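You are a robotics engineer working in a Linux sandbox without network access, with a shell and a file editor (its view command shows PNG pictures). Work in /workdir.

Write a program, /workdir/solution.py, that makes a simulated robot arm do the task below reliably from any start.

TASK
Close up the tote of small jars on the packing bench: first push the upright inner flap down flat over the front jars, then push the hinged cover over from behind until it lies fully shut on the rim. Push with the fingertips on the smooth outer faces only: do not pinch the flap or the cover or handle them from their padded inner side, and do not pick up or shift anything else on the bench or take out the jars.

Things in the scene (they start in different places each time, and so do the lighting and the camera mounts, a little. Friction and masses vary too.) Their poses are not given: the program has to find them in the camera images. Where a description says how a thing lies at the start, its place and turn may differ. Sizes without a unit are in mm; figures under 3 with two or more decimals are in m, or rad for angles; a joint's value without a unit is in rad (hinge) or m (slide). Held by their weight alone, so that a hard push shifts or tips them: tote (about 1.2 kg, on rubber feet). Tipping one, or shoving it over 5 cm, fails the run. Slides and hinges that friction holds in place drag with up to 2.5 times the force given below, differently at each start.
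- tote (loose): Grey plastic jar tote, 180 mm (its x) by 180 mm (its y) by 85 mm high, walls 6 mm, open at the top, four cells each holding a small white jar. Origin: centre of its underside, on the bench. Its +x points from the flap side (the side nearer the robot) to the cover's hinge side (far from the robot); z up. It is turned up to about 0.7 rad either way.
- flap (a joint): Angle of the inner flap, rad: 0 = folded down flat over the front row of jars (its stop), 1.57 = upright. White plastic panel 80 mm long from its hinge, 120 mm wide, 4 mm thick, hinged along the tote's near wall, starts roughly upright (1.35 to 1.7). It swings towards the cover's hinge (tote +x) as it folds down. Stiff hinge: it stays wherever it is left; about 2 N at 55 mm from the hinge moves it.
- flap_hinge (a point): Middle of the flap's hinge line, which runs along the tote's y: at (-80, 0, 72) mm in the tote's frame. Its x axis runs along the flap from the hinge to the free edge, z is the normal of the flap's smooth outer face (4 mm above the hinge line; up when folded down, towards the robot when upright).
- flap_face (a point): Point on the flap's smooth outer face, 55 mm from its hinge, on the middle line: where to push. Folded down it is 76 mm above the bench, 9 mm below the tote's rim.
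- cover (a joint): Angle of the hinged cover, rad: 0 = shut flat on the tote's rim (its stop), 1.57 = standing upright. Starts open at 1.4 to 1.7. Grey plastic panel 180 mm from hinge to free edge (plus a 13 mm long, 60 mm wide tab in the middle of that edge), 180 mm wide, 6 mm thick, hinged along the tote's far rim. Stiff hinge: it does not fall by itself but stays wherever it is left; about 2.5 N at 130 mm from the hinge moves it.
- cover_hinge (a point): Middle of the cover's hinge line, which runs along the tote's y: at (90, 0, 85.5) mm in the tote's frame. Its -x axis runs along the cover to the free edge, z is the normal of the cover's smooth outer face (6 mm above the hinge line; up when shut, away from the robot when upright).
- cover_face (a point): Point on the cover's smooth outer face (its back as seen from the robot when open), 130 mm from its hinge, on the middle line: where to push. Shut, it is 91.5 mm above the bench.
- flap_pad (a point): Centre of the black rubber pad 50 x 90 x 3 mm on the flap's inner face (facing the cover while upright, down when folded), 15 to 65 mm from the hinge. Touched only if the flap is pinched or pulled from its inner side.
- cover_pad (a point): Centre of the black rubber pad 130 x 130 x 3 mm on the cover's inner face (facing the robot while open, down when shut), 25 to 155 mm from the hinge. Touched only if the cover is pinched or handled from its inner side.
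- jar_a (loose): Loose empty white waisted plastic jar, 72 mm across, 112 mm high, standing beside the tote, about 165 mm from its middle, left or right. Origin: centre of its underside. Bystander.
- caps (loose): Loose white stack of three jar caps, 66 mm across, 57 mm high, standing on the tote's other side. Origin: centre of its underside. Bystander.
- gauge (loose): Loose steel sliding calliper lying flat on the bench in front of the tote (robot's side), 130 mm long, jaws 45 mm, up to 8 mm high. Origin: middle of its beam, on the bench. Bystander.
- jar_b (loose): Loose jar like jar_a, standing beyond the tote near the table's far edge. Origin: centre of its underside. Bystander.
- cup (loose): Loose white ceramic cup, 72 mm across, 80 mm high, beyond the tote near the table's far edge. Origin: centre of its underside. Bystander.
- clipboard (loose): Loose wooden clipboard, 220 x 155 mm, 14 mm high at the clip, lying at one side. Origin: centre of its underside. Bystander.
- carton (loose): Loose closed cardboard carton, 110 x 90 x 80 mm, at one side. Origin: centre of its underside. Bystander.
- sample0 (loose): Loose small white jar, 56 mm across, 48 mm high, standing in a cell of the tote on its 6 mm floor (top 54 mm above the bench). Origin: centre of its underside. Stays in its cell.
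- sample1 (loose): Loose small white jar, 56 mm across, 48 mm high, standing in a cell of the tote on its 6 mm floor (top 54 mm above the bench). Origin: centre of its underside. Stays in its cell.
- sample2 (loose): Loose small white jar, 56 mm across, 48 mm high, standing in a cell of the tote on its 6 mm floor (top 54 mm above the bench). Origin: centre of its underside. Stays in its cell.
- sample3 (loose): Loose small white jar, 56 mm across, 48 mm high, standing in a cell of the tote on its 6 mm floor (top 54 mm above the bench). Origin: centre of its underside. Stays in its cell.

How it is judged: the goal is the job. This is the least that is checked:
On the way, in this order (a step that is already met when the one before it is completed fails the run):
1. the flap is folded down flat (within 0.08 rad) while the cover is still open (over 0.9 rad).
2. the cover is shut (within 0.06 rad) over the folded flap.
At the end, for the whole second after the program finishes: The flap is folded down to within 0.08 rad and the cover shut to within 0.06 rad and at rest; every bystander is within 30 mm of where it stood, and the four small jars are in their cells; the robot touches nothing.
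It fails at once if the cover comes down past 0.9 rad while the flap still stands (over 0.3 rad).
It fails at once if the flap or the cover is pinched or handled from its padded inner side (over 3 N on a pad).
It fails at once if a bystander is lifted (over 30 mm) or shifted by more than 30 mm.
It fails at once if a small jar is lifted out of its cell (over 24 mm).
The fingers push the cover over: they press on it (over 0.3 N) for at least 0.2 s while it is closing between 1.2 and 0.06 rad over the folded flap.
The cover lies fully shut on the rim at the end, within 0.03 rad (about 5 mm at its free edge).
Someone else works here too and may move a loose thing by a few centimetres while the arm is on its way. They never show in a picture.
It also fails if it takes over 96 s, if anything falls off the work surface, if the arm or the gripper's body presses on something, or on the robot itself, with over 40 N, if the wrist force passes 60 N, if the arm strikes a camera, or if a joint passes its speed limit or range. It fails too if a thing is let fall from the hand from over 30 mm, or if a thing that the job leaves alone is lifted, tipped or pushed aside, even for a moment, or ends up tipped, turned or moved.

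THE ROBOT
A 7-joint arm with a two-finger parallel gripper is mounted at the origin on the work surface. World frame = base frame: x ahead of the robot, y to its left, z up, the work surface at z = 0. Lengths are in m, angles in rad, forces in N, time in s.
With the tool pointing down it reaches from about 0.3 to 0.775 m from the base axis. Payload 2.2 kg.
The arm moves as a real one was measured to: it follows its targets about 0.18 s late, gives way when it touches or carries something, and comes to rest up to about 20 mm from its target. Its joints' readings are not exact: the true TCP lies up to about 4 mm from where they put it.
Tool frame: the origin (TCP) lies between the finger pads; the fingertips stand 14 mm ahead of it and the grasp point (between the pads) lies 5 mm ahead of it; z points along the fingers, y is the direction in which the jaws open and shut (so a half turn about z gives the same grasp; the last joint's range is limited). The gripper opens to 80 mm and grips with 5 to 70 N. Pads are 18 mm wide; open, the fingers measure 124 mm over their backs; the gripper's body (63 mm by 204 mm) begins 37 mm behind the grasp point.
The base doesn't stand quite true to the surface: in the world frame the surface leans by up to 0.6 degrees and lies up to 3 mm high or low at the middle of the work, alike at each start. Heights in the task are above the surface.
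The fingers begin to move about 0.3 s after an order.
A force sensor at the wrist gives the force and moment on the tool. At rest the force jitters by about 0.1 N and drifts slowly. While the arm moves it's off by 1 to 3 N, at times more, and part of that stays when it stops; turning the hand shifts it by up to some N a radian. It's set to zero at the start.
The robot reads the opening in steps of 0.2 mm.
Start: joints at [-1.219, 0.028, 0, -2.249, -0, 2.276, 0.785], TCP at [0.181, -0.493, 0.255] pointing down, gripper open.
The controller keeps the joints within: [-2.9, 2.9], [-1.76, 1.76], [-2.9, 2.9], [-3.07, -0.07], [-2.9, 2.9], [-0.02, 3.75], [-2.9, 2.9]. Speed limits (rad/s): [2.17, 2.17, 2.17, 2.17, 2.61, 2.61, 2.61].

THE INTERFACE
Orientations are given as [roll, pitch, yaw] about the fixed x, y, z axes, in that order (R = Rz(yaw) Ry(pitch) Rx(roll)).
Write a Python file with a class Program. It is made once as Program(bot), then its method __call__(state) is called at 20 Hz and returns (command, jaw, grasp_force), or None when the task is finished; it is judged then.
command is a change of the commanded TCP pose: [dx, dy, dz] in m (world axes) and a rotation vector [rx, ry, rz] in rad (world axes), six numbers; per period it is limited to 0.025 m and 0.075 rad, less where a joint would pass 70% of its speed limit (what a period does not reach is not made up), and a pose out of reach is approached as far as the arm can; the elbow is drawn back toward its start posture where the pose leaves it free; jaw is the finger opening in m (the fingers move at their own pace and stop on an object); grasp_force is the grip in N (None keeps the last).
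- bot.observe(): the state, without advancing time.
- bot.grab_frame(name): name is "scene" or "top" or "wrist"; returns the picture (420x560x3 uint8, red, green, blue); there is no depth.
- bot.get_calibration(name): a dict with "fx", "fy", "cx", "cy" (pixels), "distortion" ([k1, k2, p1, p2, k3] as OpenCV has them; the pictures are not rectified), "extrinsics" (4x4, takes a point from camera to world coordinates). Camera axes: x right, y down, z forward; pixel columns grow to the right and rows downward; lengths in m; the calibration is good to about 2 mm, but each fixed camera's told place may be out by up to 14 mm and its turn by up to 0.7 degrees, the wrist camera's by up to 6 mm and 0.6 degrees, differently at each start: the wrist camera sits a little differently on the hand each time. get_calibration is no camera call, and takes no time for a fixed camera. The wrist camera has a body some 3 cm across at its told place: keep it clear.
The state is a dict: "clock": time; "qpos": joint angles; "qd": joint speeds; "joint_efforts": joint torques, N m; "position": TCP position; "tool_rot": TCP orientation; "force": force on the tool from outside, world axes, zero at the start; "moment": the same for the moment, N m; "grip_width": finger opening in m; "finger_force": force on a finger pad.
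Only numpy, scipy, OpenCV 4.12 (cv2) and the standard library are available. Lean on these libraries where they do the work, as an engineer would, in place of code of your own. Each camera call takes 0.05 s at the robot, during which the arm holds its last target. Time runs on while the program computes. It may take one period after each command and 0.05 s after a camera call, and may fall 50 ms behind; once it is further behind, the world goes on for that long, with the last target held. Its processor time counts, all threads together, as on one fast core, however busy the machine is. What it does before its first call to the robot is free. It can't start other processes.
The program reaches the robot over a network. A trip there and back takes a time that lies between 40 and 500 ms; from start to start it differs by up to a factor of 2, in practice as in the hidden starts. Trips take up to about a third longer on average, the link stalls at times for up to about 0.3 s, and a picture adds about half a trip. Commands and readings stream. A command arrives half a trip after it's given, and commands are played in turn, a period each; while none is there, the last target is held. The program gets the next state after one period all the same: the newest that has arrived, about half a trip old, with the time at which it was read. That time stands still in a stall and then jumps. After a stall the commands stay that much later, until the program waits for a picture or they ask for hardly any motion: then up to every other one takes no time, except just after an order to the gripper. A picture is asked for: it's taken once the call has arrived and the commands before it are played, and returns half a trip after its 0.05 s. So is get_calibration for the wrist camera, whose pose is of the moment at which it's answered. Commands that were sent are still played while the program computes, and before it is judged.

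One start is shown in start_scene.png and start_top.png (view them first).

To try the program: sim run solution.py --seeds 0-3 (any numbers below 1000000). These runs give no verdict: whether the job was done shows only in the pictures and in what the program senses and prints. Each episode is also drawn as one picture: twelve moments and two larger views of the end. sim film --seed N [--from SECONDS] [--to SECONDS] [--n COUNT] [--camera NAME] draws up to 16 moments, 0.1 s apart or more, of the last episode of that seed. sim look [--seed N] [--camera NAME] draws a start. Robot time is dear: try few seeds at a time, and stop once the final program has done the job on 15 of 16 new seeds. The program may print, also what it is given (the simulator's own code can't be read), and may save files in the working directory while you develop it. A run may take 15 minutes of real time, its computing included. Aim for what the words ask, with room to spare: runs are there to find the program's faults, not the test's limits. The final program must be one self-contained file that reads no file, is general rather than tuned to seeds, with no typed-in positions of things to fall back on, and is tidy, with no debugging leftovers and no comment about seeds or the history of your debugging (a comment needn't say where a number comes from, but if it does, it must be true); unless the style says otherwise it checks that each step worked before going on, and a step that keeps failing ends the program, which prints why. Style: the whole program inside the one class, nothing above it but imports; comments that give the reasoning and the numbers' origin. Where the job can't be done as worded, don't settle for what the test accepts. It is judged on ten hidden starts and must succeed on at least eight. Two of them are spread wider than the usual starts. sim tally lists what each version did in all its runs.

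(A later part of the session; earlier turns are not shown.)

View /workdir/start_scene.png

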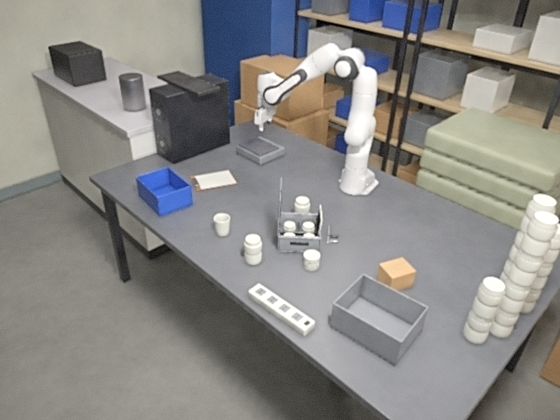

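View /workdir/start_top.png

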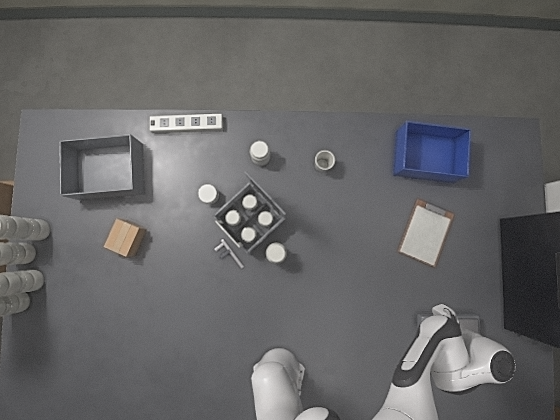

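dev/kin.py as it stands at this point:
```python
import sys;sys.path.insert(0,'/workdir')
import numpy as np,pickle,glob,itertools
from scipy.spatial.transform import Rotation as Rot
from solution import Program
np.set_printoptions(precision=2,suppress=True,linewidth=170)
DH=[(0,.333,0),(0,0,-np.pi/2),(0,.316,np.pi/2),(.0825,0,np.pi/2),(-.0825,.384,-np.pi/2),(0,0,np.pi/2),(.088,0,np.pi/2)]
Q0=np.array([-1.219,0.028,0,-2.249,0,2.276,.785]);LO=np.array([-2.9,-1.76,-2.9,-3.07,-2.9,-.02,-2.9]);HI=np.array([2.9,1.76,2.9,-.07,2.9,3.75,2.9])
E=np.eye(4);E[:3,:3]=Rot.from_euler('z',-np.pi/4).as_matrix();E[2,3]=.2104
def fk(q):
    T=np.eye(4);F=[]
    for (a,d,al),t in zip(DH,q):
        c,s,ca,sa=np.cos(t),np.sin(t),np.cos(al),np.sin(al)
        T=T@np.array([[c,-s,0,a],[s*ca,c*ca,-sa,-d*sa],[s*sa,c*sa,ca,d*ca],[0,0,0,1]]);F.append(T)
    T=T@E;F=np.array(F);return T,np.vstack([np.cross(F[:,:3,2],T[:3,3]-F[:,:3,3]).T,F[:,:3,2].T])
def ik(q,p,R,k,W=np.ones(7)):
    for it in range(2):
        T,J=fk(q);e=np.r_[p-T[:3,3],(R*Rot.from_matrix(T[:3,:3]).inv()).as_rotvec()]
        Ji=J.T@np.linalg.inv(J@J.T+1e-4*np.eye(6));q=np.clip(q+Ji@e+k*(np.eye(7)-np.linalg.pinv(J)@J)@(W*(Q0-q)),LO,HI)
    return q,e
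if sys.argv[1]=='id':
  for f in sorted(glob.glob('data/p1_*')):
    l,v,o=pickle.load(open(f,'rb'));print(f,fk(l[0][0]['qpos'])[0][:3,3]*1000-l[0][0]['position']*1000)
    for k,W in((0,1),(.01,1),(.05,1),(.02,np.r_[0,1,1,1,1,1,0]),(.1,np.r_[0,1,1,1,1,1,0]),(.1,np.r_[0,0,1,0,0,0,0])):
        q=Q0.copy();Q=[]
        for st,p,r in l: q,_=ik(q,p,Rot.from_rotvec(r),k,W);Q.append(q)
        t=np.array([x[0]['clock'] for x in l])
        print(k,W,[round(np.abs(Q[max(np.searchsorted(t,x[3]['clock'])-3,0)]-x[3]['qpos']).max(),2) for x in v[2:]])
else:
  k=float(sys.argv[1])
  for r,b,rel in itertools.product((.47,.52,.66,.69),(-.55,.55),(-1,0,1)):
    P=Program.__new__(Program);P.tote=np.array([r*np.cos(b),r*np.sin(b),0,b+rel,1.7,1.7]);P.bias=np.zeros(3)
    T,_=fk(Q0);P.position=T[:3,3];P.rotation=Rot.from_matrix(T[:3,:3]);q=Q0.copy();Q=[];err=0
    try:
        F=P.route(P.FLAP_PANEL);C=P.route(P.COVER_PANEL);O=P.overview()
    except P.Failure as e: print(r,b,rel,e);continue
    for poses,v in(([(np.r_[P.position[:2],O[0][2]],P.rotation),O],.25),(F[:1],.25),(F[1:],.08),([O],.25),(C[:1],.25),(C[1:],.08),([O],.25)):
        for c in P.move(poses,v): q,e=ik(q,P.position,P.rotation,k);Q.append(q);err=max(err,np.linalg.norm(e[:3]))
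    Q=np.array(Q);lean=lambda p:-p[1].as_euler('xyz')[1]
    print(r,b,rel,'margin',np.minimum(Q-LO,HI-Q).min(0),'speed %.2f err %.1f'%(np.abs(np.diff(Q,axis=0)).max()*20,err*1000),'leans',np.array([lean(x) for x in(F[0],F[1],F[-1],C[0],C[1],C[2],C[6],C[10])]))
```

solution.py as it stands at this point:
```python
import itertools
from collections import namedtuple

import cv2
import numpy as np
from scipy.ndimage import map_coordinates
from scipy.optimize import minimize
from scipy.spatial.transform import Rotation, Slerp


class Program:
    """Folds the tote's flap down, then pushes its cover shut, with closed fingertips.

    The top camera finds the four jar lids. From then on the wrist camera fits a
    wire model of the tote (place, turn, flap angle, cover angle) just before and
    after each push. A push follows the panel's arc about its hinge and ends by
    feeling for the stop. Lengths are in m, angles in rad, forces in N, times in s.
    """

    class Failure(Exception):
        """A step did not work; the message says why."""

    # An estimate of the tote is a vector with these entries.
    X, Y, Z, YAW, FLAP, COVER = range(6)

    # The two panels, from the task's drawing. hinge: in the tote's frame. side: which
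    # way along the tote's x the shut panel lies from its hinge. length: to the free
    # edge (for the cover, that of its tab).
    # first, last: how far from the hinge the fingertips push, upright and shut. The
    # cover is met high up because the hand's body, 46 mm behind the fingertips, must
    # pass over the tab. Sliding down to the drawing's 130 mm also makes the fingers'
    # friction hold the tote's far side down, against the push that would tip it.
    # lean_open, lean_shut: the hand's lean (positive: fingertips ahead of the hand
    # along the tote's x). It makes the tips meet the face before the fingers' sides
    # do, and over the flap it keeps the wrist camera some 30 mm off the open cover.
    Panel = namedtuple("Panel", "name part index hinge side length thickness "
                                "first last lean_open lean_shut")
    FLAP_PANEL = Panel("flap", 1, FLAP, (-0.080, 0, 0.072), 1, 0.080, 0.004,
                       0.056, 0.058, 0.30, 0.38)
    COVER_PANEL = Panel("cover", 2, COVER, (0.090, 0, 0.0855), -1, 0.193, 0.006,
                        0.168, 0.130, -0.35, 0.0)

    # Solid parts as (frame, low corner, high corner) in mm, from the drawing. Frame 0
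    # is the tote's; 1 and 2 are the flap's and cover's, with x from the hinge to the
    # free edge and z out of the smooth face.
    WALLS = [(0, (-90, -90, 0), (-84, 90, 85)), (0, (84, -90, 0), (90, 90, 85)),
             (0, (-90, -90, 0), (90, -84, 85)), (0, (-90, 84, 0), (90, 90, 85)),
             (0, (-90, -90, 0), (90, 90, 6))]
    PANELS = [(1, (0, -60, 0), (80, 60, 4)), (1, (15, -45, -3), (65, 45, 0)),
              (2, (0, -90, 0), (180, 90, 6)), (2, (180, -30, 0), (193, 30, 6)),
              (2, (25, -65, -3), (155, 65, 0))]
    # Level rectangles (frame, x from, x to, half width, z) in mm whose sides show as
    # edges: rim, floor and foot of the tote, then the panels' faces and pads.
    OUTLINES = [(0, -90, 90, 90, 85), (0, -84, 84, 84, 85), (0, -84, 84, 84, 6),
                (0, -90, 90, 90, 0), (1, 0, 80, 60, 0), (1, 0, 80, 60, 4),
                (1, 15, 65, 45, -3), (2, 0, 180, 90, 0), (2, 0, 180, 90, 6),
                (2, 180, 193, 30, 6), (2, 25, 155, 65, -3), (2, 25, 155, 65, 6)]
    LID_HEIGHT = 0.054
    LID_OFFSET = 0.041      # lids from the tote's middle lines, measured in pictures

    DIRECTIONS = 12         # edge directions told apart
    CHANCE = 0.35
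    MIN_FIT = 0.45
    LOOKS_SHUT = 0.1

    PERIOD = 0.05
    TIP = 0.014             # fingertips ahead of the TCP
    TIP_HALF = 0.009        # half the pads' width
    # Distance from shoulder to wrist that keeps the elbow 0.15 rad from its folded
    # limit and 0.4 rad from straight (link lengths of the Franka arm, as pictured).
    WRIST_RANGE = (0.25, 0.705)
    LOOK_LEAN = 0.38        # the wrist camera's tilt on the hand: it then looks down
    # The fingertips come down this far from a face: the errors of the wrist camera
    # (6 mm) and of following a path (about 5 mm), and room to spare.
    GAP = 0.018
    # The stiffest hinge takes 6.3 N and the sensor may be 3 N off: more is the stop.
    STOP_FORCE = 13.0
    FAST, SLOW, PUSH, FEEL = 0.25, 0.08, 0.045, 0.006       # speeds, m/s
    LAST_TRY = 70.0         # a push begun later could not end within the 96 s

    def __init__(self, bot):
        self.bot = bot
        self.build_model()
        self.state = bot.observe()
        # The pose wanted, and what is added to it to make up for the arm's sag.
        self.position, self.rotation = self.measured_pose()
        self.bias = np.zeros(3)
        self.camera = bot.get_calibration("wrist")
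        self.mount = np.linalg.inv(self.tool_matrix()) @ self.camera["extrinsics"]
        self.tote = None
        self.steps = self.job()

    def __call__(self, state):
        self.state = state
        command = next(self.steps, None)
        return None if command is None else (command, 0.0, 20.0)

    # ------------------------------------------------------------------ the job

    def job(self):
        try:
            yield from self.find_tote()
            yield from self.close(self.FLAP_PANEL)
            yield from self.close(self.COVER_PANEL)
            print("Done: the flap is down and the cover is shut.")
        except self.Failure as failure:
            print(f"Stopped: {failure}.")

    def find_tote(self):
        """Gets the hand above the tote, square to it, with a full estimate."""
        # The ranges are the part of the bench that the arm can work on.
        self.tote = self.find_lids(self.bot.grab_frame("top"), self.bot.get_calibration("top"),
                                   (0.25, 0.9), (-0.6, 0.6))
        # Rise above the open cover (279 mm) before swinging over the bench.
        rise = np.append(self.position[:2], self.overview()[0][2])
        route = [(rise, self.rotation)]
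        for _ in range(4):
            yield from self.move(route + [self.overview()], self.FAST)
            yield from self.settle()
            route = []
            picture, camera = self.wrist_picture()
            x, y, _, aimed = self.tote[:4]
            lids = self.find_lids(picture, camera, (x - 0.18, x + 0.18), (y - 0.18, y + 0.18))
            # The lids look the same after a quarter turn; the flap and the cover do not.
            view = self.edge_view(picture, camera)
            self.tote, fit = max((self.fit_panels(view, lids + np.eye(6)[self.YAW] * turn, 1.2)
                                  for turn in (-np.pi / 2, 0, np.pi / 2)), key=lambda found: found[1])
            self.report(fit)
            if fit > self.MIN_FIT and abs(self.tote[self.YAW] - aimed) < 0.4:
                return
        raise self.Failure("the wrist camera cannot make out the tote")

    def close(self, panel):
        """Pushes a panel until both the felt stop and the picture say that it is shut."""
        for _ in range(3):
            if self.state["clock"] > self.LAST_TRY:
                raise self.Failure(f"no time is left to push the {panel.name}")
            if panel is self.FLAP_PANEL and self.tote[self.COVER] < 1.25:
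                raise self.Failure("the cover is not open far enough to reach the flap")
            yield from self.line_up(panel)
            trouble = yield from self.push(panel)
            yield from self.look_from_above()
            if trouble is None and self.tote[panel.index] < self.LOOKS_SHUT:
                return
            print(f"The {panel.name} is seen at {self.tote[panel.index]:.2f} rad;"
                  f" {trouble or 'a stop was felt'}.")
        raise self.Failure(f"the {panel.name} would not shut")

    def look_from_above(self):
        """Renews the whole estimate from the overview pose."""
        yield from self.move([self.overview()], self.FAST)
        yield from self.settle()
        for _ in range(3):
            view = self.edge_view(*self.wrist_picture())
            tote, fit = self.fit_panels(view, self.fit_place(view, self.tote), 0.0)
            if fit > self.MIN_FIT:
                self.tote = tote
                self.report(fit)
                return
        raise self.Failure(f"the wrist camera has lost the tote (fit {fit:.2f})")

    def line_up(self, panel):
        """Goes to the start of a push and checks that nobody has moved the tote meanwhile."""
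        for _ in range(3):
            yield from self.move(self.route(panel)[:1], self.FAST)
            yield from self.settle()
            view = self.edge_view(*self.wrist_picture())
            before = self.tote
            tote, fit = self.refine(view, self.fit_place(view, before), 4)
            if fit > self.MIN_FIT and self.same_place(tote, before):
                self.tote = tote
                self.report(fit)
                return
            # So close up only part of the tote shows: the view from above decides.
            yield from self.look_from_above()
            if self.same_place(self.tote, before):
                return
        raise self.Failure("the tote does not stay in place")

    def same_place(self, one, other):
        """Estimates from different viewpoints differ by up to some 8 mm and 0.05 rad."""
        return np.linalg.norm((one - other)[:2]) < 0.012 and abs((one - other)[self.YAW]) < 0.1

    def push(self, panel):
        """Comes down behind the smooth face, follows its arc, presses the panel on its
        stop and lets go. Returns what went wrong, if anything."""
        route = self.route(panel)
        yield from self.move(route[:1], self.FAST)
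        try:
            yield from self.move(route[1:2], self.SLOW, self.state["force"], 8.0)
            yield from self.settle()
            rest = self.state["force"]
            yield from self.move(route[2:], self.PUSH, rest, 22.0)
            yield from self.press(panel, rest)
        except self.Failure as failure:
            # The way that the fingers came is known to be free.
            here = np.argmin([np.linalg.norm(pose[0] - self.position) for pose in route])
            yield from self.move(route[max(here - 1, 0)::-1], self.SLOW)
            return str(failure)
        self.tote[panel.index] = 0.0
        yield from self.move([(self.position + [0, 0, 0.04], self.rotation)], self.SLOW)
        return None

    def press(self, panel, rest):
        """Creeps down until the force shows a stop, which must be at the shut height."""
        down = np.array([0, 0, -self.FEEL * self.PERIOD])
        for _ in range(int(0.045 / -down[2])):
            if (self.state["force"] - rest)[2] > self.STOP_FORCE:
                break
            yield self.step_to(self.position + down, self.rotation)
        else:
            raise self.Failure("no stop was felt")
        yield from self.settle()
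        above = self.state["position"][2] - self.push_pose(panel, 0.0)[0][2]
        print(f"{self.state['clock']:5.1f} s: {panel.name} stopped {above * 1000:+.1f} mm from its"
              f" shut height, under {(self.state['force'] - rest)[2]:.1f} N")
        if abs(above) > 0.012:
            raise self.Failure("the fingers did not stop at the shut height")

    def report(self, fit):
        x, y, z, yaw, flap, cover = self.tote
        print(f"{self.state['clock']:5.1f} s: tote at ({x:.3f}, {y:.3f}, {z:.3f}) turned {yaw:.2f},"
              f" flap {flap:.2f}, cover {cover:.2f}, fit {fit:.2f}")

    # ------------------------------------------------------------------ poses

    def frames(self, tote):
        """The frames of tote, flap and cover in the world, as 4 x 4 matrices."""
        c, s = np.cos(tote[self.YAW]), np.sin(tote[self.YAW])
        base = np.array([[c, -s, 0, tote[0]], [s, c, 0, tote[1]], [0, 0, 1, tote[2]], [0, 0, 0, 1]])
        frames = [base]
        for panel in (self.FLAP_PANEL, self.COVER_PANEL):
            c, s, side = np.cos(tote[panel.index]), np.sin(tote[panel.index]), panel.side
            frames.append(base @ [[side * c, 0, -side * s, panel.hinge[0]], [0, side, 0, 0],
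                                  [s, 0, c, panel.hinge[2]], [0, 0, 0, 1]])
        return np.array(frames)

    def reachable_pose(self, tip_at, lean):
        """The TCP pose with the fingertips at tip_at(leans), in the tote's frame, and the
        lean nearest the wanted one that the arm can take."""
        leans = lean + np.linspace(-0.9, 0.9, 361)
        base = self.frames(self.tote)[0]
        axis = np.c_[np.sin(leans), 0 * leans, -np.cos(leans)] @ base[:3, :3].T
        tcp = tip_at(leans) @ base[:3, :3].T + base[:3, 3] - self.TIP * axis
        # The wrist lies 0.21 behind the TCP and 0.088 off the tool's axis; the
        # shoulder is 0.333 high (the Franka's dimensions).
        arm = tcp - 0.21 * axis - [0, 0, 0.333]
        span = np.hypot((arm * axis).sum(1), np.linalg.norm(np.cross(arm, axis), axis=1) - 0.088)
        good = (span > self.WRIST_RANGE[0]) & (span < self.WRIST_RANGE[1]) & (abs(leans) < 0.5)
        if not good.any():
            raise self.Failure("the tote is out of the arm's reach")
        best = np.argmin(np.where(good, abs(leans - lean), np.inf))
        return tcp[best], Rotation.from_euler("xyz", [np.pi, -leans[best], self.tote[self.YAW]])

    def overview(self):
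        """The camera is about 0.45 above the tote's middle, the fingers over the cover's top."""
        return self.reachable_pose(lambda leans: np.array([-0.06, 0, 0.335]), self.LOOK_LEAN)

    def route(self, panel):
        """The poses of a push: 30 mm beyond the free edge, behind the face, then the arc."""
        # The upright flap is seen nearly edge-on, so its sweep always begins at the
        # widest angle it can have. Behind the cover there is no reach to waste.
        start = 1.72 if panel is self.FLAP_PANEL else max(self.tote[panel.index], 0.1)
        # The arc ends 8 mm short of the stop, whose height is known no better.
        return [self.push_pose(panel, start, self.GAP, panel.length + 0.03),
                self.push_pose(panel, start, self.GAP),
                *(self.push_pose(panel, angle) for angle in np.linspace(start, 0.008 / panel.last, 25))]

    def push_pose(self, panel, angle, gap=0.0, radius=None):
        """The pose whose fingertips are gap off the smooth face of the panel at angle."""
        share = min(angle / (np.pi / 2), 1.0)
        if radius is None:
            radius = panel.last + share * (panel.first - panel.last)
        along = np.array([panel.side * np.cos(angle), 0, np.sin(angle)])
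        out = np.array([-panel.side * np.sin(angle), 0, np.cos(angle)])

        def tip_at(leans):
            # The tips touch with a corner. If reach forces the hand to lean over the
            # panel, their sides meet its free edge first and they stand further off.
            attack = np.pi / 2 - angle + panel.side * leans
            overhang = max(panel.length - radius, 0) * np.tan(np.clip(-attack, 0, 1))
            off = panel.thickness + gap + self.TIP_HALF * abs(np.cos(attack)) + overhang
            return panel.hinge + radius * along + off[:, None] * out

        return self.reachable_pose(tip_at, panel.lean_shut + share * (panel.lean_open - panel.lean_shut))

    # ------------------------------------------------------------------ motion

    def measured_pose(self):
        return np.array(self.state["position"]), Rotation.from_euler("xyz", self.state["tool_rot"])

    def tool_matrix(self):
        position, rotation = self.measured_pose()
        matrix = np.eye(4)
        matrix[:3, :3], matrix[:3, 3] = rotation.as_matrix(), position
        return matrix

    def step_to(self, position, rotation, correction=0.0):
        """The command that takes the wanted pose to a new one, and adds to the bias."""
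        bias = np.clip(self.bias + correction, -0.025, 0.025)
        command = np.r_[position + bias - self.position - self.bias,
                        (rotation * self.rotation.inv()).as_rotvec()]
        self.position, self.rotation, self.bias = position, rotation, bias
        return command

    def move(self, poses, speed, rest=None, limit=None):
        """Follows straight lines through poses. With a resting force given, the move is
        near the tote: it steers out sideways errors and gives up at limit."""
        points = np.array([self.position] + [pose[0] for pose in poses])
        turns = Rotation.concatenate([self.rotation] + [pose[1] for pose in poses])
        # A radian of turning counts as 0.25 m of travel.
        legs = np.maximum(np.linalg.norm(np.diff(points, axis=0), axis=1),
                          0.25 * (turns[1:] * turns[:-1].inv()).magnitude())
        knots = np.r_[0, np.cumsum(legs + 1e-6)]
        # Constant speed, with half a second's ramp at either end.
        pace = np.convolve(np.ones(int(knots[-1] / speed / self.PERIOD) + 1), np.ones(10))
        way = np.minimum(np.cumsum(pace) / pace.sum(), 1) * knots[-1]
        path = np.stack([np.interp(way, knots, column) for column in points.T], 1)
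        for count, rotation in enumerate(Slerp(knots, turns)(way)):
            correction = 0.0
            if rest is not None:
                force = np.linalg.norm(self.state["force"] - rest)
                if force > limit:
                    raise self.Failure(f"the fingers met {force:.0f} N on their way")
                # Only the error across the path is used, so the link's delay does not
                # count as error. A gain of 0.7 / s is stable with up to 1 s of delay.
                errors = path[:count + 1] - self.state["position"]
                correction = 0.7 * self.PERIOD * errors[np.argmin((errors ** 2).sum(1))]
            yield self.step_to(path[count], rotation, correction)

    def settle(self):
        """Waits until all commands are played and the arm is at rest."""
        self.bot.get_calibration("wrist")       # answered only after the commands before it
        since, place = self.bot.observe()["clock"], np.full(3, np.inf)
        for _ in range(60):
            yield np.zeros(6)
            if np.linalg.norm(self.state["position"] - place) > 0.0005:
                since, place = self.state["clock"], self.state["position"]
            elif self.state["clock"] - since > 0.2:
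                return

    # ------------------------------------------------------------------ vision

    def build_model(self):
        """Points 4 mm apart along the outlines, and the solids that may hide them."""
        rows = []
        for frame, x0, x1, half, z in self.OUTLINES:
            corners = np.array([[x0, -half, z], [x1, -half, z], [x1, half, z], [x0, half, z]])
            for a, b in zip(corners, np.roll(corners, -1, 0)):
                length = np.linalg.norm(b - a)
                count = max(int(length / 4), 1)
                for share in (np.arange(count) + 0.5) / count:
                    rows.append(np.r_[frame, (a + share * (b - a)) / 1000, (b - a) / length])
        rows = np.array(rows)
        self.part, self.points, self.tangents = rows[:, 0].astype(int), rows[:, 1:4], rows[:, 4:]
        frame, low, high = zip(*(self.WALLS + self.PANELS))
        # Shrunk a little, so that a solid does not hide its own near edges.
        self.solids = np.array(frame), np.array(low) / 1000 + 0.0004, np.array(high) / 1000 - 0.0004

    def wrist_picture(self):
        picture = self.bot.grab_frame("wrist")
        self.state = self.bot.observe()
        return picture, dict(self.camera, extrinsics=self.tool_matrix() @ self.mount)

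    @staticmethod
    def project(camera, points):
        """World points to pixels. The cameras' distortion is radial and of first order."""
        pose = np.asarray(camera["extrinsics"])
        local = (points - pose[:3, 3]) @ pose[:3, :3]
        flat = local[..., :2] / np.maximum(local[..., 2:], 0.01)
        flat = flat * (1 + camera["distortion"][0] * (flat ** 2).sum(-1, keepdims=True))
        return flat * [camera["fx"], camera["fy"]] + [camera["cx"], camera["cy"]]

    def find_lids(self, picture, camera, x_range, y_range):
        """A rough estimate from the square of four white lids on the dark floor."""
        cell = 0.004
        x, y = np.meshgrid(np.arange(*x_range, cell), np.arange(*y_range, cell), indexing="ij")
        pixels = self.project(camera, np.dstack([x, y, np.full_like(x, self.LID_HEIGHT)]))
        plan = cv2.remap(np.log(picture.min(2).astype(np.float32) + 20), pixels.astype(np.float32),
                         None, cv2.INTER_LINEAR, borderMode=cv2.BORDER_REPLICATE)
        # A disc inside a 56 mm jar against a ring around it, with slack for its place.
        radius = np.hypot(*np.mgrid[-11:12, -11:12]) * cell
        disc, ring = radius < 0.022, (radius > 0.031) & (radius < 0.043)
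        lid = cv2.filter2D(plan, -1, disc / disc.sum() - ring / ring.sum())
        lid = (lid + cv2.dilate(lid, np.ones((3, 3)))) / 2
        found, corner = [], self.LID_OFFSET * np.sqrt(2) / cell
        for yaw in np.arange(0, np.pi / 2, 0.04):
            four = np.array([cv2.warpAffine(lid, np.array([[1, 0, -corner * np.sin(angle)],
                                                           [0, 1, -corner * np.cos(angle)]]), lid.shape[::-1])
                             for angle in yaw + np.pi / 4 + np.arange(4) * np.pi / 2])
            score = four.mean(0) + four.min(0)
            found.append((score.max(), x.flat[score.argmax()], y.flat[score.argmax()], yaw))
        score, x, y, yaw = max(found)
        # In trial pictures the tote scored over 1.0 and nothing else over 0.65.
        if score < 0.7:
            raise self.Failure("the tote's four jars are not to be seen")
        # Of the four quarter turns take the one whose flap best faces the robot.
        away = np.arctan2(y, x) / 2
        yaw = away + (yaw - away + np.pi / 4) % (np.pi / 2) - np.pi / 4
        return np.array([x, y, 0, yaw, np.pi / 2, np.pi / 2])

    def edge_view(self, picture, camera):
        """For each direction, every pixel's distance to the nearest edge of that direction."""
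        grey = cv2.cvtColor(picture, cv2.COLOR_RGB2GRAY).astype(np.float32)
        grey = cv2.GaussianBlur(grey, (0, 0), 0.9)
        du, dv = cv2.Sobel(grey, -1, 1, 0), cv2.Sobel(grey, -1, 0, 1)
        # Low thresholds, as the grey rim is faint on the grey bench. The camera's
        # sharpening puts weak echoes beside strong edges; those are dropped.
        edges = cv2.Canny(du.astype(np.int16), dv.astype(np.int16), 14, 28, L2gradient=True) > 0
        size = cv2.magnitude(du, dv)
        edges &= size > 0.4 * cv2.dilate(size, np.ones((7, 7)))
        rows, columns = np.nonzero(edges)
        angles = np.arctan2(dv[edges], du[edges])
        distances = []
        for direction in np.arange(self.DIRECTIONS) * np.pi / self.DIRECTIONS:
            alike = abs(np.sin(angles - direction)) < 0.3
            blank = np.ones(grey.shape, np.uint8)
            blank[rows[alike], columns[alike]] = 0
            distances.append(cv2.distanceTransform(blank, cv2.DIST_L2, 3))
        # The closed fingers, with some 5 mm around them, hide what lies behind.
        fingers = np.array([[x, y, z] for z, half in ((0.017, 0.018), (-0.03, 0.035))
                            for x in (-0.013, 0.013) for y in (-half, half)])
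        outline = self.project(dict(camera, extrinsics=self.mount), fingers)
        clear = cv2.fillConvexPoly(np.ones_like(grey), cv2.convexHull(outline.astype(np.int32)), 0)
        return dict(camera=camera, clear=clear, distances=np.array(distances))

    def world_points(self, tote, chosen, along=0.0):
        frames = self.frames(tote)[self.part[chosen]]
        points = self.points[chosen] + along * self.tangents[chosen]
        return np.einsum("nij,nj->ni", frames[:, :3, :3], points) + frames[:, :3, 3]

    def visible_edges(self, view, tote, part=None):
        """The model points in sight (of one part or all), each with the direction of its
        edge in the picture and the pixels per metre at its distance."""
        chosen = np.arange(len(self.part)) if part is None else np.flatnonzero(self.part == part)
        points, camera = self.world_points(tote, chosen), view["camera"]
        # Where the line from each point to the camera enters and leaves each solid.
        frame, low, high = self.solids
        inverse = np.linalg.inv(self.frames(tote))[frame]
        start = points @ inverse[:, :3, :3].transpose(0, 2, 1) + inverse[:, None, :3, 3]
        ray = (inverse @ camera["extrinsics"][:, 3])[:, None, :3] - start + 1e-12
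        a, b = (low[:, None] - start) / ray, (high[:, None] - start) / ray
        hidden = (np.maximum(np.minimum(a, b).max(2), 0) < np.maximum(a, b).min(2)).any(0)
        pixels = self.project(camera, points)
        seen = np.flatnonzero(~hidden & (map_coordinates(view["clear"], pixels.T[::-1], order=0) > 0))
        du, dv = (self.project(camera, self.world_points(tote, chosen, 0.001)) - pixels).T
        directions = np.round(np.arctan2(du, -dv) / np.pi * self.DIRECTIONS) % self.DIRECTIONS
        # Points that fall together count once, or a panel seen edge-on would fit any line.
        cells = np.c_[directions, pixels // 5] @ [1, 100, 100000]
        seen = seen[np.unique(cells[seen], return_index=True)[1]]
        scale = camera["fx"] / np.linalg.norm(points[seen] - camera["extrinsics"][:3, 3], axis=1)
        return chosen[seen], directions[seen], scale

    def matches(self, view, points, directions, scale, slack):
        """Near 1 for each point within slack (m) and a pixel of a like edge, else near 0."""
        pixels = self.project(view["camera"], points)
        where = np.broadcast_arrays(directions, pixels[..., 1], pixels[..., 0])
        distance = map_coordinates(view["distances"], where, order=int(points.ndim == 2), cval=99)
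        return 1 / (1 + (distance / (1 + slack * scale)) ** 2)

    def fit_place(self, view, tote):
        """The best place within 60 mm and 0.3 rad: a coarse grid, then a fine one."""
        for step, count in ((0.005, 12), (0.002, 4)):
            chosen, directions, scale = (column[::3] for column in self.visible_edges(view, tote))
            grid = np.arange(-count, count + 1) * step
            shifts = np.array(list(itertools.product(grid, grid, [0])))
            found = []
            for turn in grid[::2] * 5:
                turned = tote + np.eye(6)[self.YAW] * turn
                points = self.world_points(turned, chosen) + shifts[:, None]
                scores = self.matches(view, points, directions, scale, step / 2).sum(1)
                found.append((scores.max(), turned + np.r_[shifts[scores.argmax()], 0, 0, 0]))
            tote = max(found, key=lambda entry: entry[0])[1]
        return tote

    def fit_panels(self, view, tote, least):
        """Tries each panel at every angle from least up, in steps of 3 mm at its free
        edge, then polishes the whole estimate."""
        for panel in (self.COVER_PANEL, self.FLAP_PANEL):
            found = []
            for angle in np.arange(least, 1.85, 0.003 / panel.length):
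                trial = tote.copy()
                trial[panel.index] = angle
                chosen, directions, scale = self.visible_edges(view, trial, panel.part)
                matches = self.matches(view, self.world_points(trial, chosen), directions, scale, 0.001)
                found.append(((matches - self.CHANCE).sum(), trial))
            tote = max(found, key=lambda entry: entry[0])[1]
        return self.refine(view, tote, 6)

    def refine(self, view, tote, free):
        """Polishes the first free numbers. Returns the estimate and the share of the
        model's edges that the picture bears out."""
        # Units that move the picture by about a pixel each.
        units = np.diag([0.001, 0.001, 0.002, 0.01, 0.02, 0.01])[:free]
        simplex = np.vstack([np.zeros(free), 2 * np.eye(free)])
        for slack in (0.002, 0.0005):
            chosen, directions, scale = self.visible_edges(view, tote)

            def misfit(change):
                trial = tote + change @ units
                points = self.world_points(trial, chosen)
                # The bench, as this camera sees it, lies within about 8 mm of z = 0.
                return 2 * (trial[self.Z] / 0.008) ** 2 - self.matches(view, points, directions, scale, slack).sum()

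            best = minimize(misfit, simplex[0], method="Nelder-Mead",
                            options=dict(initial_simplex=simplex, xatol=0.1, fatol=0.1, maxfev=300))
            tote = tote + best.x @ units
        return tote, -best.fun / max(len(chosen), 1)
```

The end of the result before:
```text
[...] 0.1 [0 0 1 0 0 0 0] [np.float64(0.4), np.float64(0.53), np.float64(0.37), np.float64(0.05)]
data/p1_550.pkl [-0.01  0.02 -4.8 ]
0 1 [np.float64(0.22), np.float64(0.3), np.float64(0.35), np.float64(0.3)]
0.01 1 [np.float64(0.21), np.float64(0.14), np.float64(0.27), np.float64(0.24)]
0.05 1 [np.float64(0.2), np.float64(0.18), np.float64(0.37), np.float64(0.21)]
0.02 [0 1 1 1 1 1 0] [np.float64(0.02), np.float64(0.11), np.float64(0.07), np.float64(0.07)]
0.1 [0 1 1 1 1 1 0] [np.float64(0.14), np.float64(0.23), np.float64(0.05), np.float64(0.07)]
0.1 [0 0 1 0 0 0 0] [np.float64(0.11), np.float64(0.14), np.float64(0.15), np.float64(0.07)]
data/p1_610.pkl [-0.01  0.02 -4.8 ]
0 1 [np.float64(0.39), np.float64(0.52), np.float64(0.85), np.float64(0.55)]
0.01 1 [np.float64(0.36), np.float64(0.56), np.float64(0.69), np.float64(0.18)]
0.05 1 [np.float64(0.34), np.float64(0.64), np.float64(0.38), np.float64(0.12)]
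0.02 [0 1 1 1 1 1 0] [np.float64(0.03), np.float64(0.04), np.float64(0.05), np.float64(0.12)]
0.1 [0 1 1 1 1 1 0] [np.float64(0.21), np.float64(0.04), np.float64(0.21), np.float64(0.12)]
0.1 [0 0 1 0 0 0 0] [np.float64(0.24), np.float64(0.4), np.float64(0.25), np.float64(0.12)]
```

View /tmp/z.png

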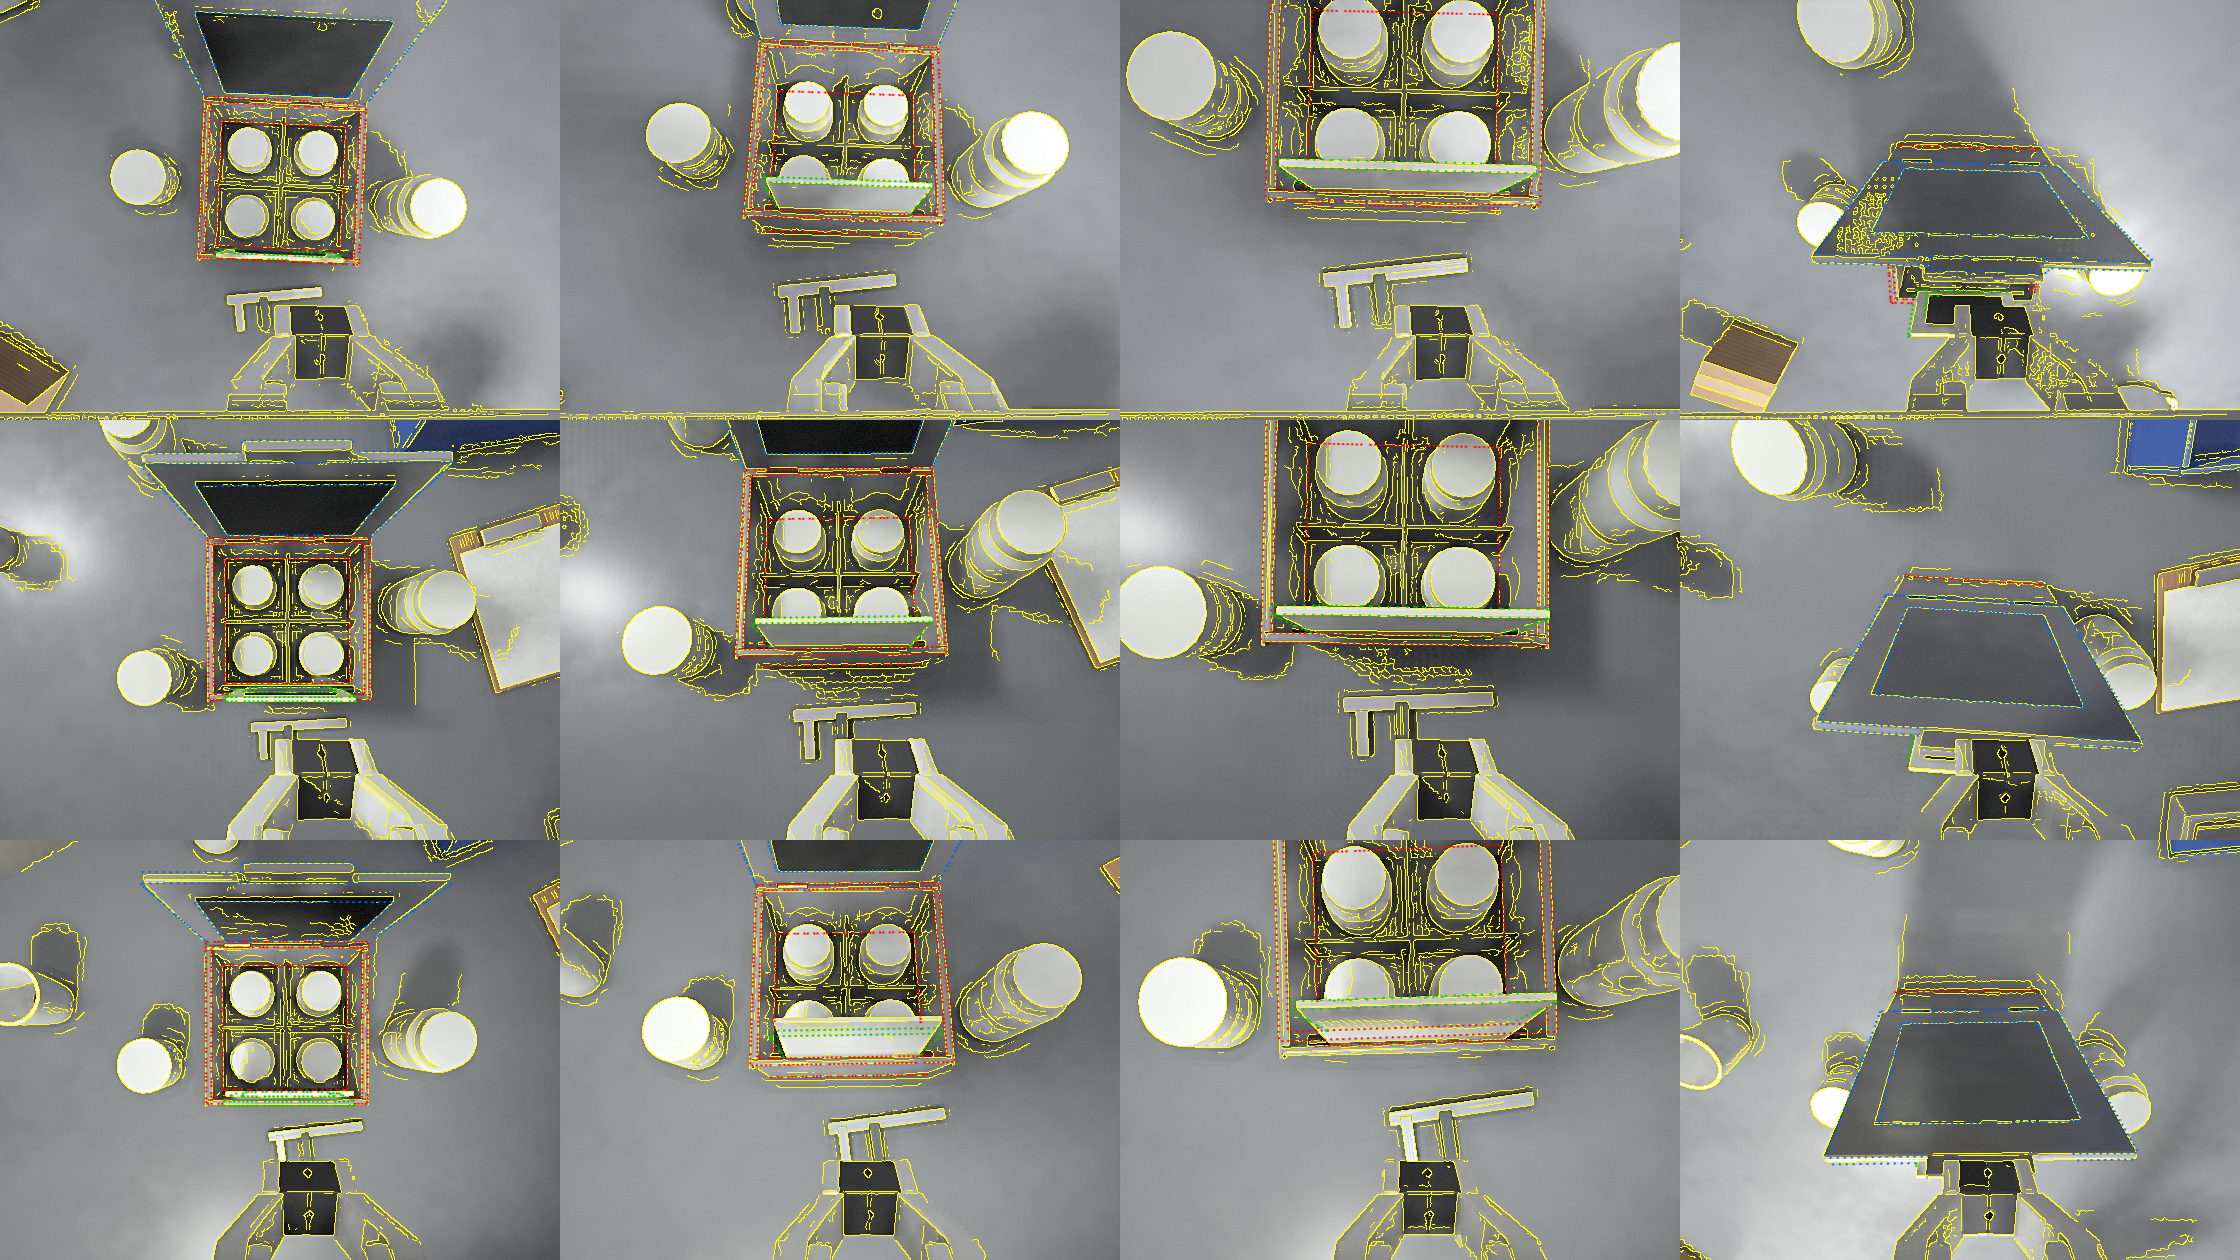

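```bash
cd /workdir; python3 - <<'E'
s=open('solution.py').read()
s=s.replace("lies 0.21 behind","lies 0.206 behind").replace("tcp - 0.21 * axis","tcp - 0.206 * axis")
s=s.replace('''            self.tote, fit = max((self.fit_panels(view, lids + np.eye(6)[self.YAW] * turn, 1.2)
                                  for turn in (-np.pi / 2, 0, np.pi / 2)), key=lambda found: found[1])
''','''            turns = [self.fit_panels(view, lids + np.eye(6)[self.YAW] * turn, 1.2)
                     for turn in (-np.pi / 2, 0, np.pi / 2)]
            fits = [self.support(view, tote, self.COVER_PANEL.part) for tote in turns]
            self.tote, fit = turns[np.argmax(fits)], max(fits)
''').replace("the flap and the cover do not","the cover does not")
s=s.replace('''            tote, fit = self.fit_panels(view, self.fit_place(view, self.tote), 0.0)
''','''            tote = self.fit_panels(view, self.fit_place(view, self.tote), 0.0)
            fit = self.support(view, tote)
''')
s=s.replace('''            tote, fit = self.refine(view, self.fit_place(view, before), 4)
            if fit > self.MIN_FIT and self.same_place(tote, before):
                self.tote = tote
                self.report(fit)
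                return
''','''            tote = self.refine(view, self.fit_place(view, before), 4)
            if self.support(view, tote) > self.MIN_FIT and self.same_place(tote, before):
                return
''')
s=s.replace('''            if self.same_place(self.tote, before):
                return
''','''            if self.same_place(self.tote, before):
                yield from self.move(self.route(panel)[:1], self.FAST)
                return
''').replace('''        yield from self.move(route[:1], self.FAST)
        try:''','''        try:''')
s=s.replace('''"""Polishes the first free numbers. Returns the estimate and the share of the
        model's edges that the picture bears out."""''','''"""Polishes the first so many numbers of an estimate."""''')
s=s.replace('''        return tote, -best.fun / max(len(chosen), 1)
''','''        return tote

    def support(self, view, tote, part=None):
        """The share of the model's edges (of one part or all) that the picture bears out."""
        chosen, directions, scale = self.visible_edges(view, tote, part)
        matches = self.matches(view, self.world_points(tote, chosen), directions, scale, 0.001)
        return matches.sum() / max(len(matches), 50)
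''')
open('solution.py','w').write(s)
s=open('dev/kin.py').read()
s=s.replace("=.2104","=.2056").replace("W=np.ones(7)","W=np.r_[0,1,1,1,1,1,0]")
open('dev/kin.py','w').write(s)
E
python3 dev/kin.py 0.02
```

```text
0.47 -0.55 -1 margin [1.68 1.26 2.36 0.37 1.85 0.99 0.1 ] speed 1.10 err 0.4 leans [ 0.3   0.3   0.37 -0.35 -0.35 -0.35 -0.32 -0.26]
0.47 -0.55 0 margin [1.68 1.11 2.73 0.15 2.72 0.39 2.09] speed 1.71 err 0.6 leans [ 0.05  0.04  0.37 -0.35 -0.35 -0.35 -0.32 -0.26]
0.47 -0.55 1 margin [1.68 1.35 2.62 0.37 1.89 0.97 1.69] speed 1.13 err 0.4 leans [ 0.3   0.3   0.37 -0.35 -0.35 -0.35 -0.32 -0.26]
0.47 0.55 -1 margin [1.68 0.62 2.18 0.15 1.84 1.   0.09] speed 1.08 err 0.4 leans [ 0.3   0.3   0.37 -0.35 -0.35 -0.35 -0.32 -0.26]
0.47 0.55 0 margin [1.68 0.68 2.57 0.14 2.51 0.39 2.07] speed 1.71 err 0.6 leans [ 0.05  0.04  0.37 -0.35 -0.35 -0.35 -0.32 -0.26]
0.47 0.55 1 margin [1.68 0.99 2.61 0.33 1.9  0.96 1.7 ] speed 1.14 err 0.4 leans [ 0.3   0.3   0.37 -0.35 -0.35 -0.35 -0.32 -0.26]
0.52 -0.55 -1 margin [1.68 1.34 2.38 0.52 1.99 1.   0.22] speed 1.15 err 0.3 leans [ 0.3   0.3   0.37 -0.35 -0.35 -0.35 -0.32 -0.26]
0.52 -0.55 0 margin [1.68 1.03 2.7  0.15 2.74 0.46 2.06] speed 1.99 err 0.8 leans [ 0.27  0.3   0.37 -0.35 -0.35 -0.35 -0.32 -0.26]
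0.52 -0.55 1 margin [1.68 1.34 2.67 0.52 2.05 0.98 1.83] speed 1.18 err 0.3 leans [ 0.3   0.3   0.37 -0.35 -0.35 -0.35 -0.32 -0.26]
0.52 0.55 -1 margin [1.68 0.72 2.12 0.2  1.96 1.02 0.2 ] speed 1.15 err 0.3 leans [ 0.3   0.3   0.37 -0.35 -0.35 -0.35 -0.32 -0.26]
0.52 0.55 0 margin [1.68 0.79 2.56 0.15 2.53 0.46 2.02] speed 1.99 err 0.8 leans [ 0.27  0.3   0.37 -0.35 -0.35 -0.35 -0.32 -0.26]
0.52 0.55 1 margin [1.68 1.05 2.66 0.37 2.06 0.97 1.84] speed 1.18 err 0.3 leans [ 0.3   0.3   0.37 -0.35 -0.35 -0.35 -0.32 -0.26]
0.66 -0.55 -1 margin [1.68 0.87 2.56 0.8  2.39 1.1  0.49] speed 1.34 err 0.4 leans [ 0.3   0.3   0.37 -0.08 -0.2  -0.27 -0.32 -0.26]
0.66 -0.55 0 margin [1.68 0.84 2.66 0.58 2.82 0.7  2.05] speed 1.60 err 0.6 leans [ 0.3   0.3   0.37  0.19  0.14  0.05 -0.16 -0.26]
0.66 -0.55 1 margin [1.68 0.87 2.65 0.8  2.46 1.09 2.11] speed 1.34 err 0.4 leans [ 0.3   0.3   0.37 -0.08 -0.2  -0.27 -0.32 -0.26]
0.66 0.55 -1 margin [1.68 0.87 2.11 0.31 2.31 1.11 0.44] speed 1.34 err 0.4 leans [ 0.3   0.3   0.37 -0.08 -0.2  -0.27 -0.32 -0.26]
0.66 0.55 0 margin [1.68 0.84 2.49 0.32 2.58 0.7  2.01] speed 1.60 err 0.6 leans [ 0.3   0.3   0.37  0.18  0.14  0.05 -0.16 -0.26]
0.66 0.55 1 margin [1.68 0.87 2.64 0.46 2.46 1.09 2.11] speed 1.34 err 0.4 leans [ 0.3   0.3   0.37 -0.09 -0.2  -0.27 -0.32 -0.26]
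0.69 -0.55 -1 margin [1.68 0.86 2.6  0.8  2.42 1.15 0.54] speed 1.18 err 0.4 leans [ 0.3   0.3   0.37  0.09 -0.   -0.08 -0.28 -0.26]
0.69 -0.55 0 margin [1.68 0.81 2.66 0.68 2.82 0.75 2.05] speed 1.47 err 0.5 leans [ 0.3   0.3   0.37  0.32  0.29  0.2  -0.03 -0.22]
0.69 -0.55 1 margin [1.68 0.86 2.65 0.8  2.52 1.14 2.11] speed 1.18 err 0.4 leans [ 0.3   0.3   0.37  0.09 -0.   -0.08 -0.28 -0.26]
0.69 0.55 -1 margin [1.68 0.86 2.14 0.33 2.31 1.15 0.5 ] speed 1.18 err 0.4 leans [ 0.3   0.3   0.37  0.09 -0.   -0.08 -0.28 -0.26]
0.69 0.55 0 margin [1.68 0.81 2.48 0.35 2.59 0.75 2.01] speed 1.47 err 0.5 leans [ 0.3   0.3   0.37  0.32  0.29  0.2  -0.03 -0.22]
0.69 0.55 1 margin [1.68 0.86 2.65 0.48 2.47 1.13 2.11] speed 1.18 err 0.4 leans [ 0.3   0.3   0.37  0.09 -0.   -0.08 -0.28 -0.26]
```

```bash
cd /workdir; python3 - <<'E'
s=open('solution.py').read()
s=s.replace("counts as 0.25 m of travel.","counts as 0.4 m of travel, which keeps the wrist joints slow.").replace("0.25 * (turns[1:]","0.4 * (turns[1:]")
s=s.replace('''            yield from self.move(route + [self.overview()], self.FAST)
            yield from self.settle()
''','''            yield from self.travel(route + [self.overview()])
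''').replace('''        yield from self.move([self.overview()], self.FAST)
        yield from self.settle()
''','''        yield from self.travel([self.overview()])
''').replace('''            yield from self.move(self.route(panel)[:1], self.FAST)
            yield from self.settle()
''','''            yield from self.travel(self.route(panel)[:1])
''').replace("yield from self.move(self.route(panel)[:1], self.FAST)","yield from self.travel(self.route(panel)[:1])")
s=s.replace("self.move(route[1:2], self.SLOW","self.move(route[:2], self.SLOW")
s=s.replace('''    def settle(self):''','''    def travel(self, poses):
        """A move in the open. Commands are changes of pose, so reckoning on from where
        the arm came to rest takes out its offset from the target."""
        yield from self.move(poses, self.FAST)
        yield from self.settle()
        self.position, self.rotation = self.measured_pose()
        self.bias = np.zeros(3)

    def settle(self):''')
s=s.replace("0.25, 0.08, 0.045, 0.006","0.22, 0.07, 0.05, 0.006")
open('solution.py','w').write(s)
E
cat > dev/mk.sh <<'E'
cd /workdir; sed 's/^class Program:/class Base:/' solution.py > dev/logged.py; cat >> dev/logged.py <<'F'

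import pickle,os,glob
class Program(Base):
    def __init__(s,bot):
        s.log=[];s.views=[];s.marks=[];super().__init__(bot)
    def __call__(s,st):
        c=super().__call__(st);s.log.append((st,s.position.copy(),s.bias.copy(),s.rotation.as_rotvec(),None if s.tote is None else s.tote.copy()))
        if c is None:
            f='/workdir/data/r%03d.pkl'%len(glob.glob('/workdir/data/r*.pkl'));print(f)
            pickle.dump(dict(log=s.log,views=s.views,mount=s.mount),open(f,'wb'))
        return c
    def wrist_picture(s):
        p,c=super().wrist_picture();s.views.append(dict(im=p,cam=c,prior=s.tote.copy(),t=s.state['clock'],fits=[]));return p,c
    def support(s,view,tote,part=None):
        f=super().support(view,tote,part);s.views[-1]['fits'].append((f,tote.copy()));return f
F
E
sh dev/mk.sh; python3 dev/kin.py 0.02 | awk '{print $1,$2,$3,$(NF-12),$(NF-11),$(NF-10)}' | head -0; sim run dev/logged.py --seeds 0; sim run dev/logged.py --seeds 14
```

```text
seed 0: ran (58.88 s, 2.33 s of it while the program computed)
  peaks (forces smoothed over 0.04 s; joint_speed as a share of its limit): {'wrist_N': 18.82, 'joint_speed': 0.58}
  printed:
      5.8 s: tote at (0.601, -0.200, -0.000) turned -1.14, flap 1.70, cover 1.63, fit 0.86
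     10.8 s: tote at (0.608, -0.195, 0.007) turned -1.15, flap 1.36, cover 1.62, fit 0.81
     16.2 s: tote at (0.609, -0.195, 0.006) turned -1.15, flap 0.37, cover 1.61, fit 0.71
     30.6 s: flap stopped -6.4 mm from its shut height, under 15.4 N
     34.4 s: tote at (0.609, -0.195, 0.006) turned -1.15, flap -0.17, cover 1.60, fit 0.78
     53.5 s: cover stopped -5.1 mm from its shut height, under 14.8 N
     57.1 s: tote at (0.608, -0.195, 0.001) turned -1.14, flap 1.54, cover 0.00, fit 0.75
    Done: the flap is down and the cover is shut.
    /workdir/data/r000.pkl
seed 0 drawn, picture: /workdir/pics/film_5_0.png
1 run
seed 14: ran (50.33 s, 1.85 s of it while the program computed)
  peaks (forces smoothed over 0.04 s; joint_speed as a share of its limit): {'wrist_N': 18.04, 'joint_speed': 0.54}
  printed:
      5.7 s: tote at (0.619, -0.136, 0.007) turned 0.74, flap 1.74, cover 1.62, fit 0.75
     10.4 s: tote at (0.616, -0.143, -0.005) turned 0.74, flap 1.37, cover 1.67, fit 0.89
     23.1 s: flap stopped +4.4 mm from its shut height, under 15.2 N
     26.9 s: tote at (0.614, -0.141, -0.002) turned 0.74, flap 0.02, cover 1.67, fit 0.81
     44.9 s: cover stopped +3.4 mm from its shut height, under 14.8 N
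     48.5 s: tote at (0.615, -0.142, -0.008) turned 0.74, flap 1.31, cover 0.04, fit 0.82
    Done: the flap is down and the cover is shut.
    /workdir/data/r001.pkl
seed 14 drawn, picture: /workdir/pics/film_6_14.png
1 run
```

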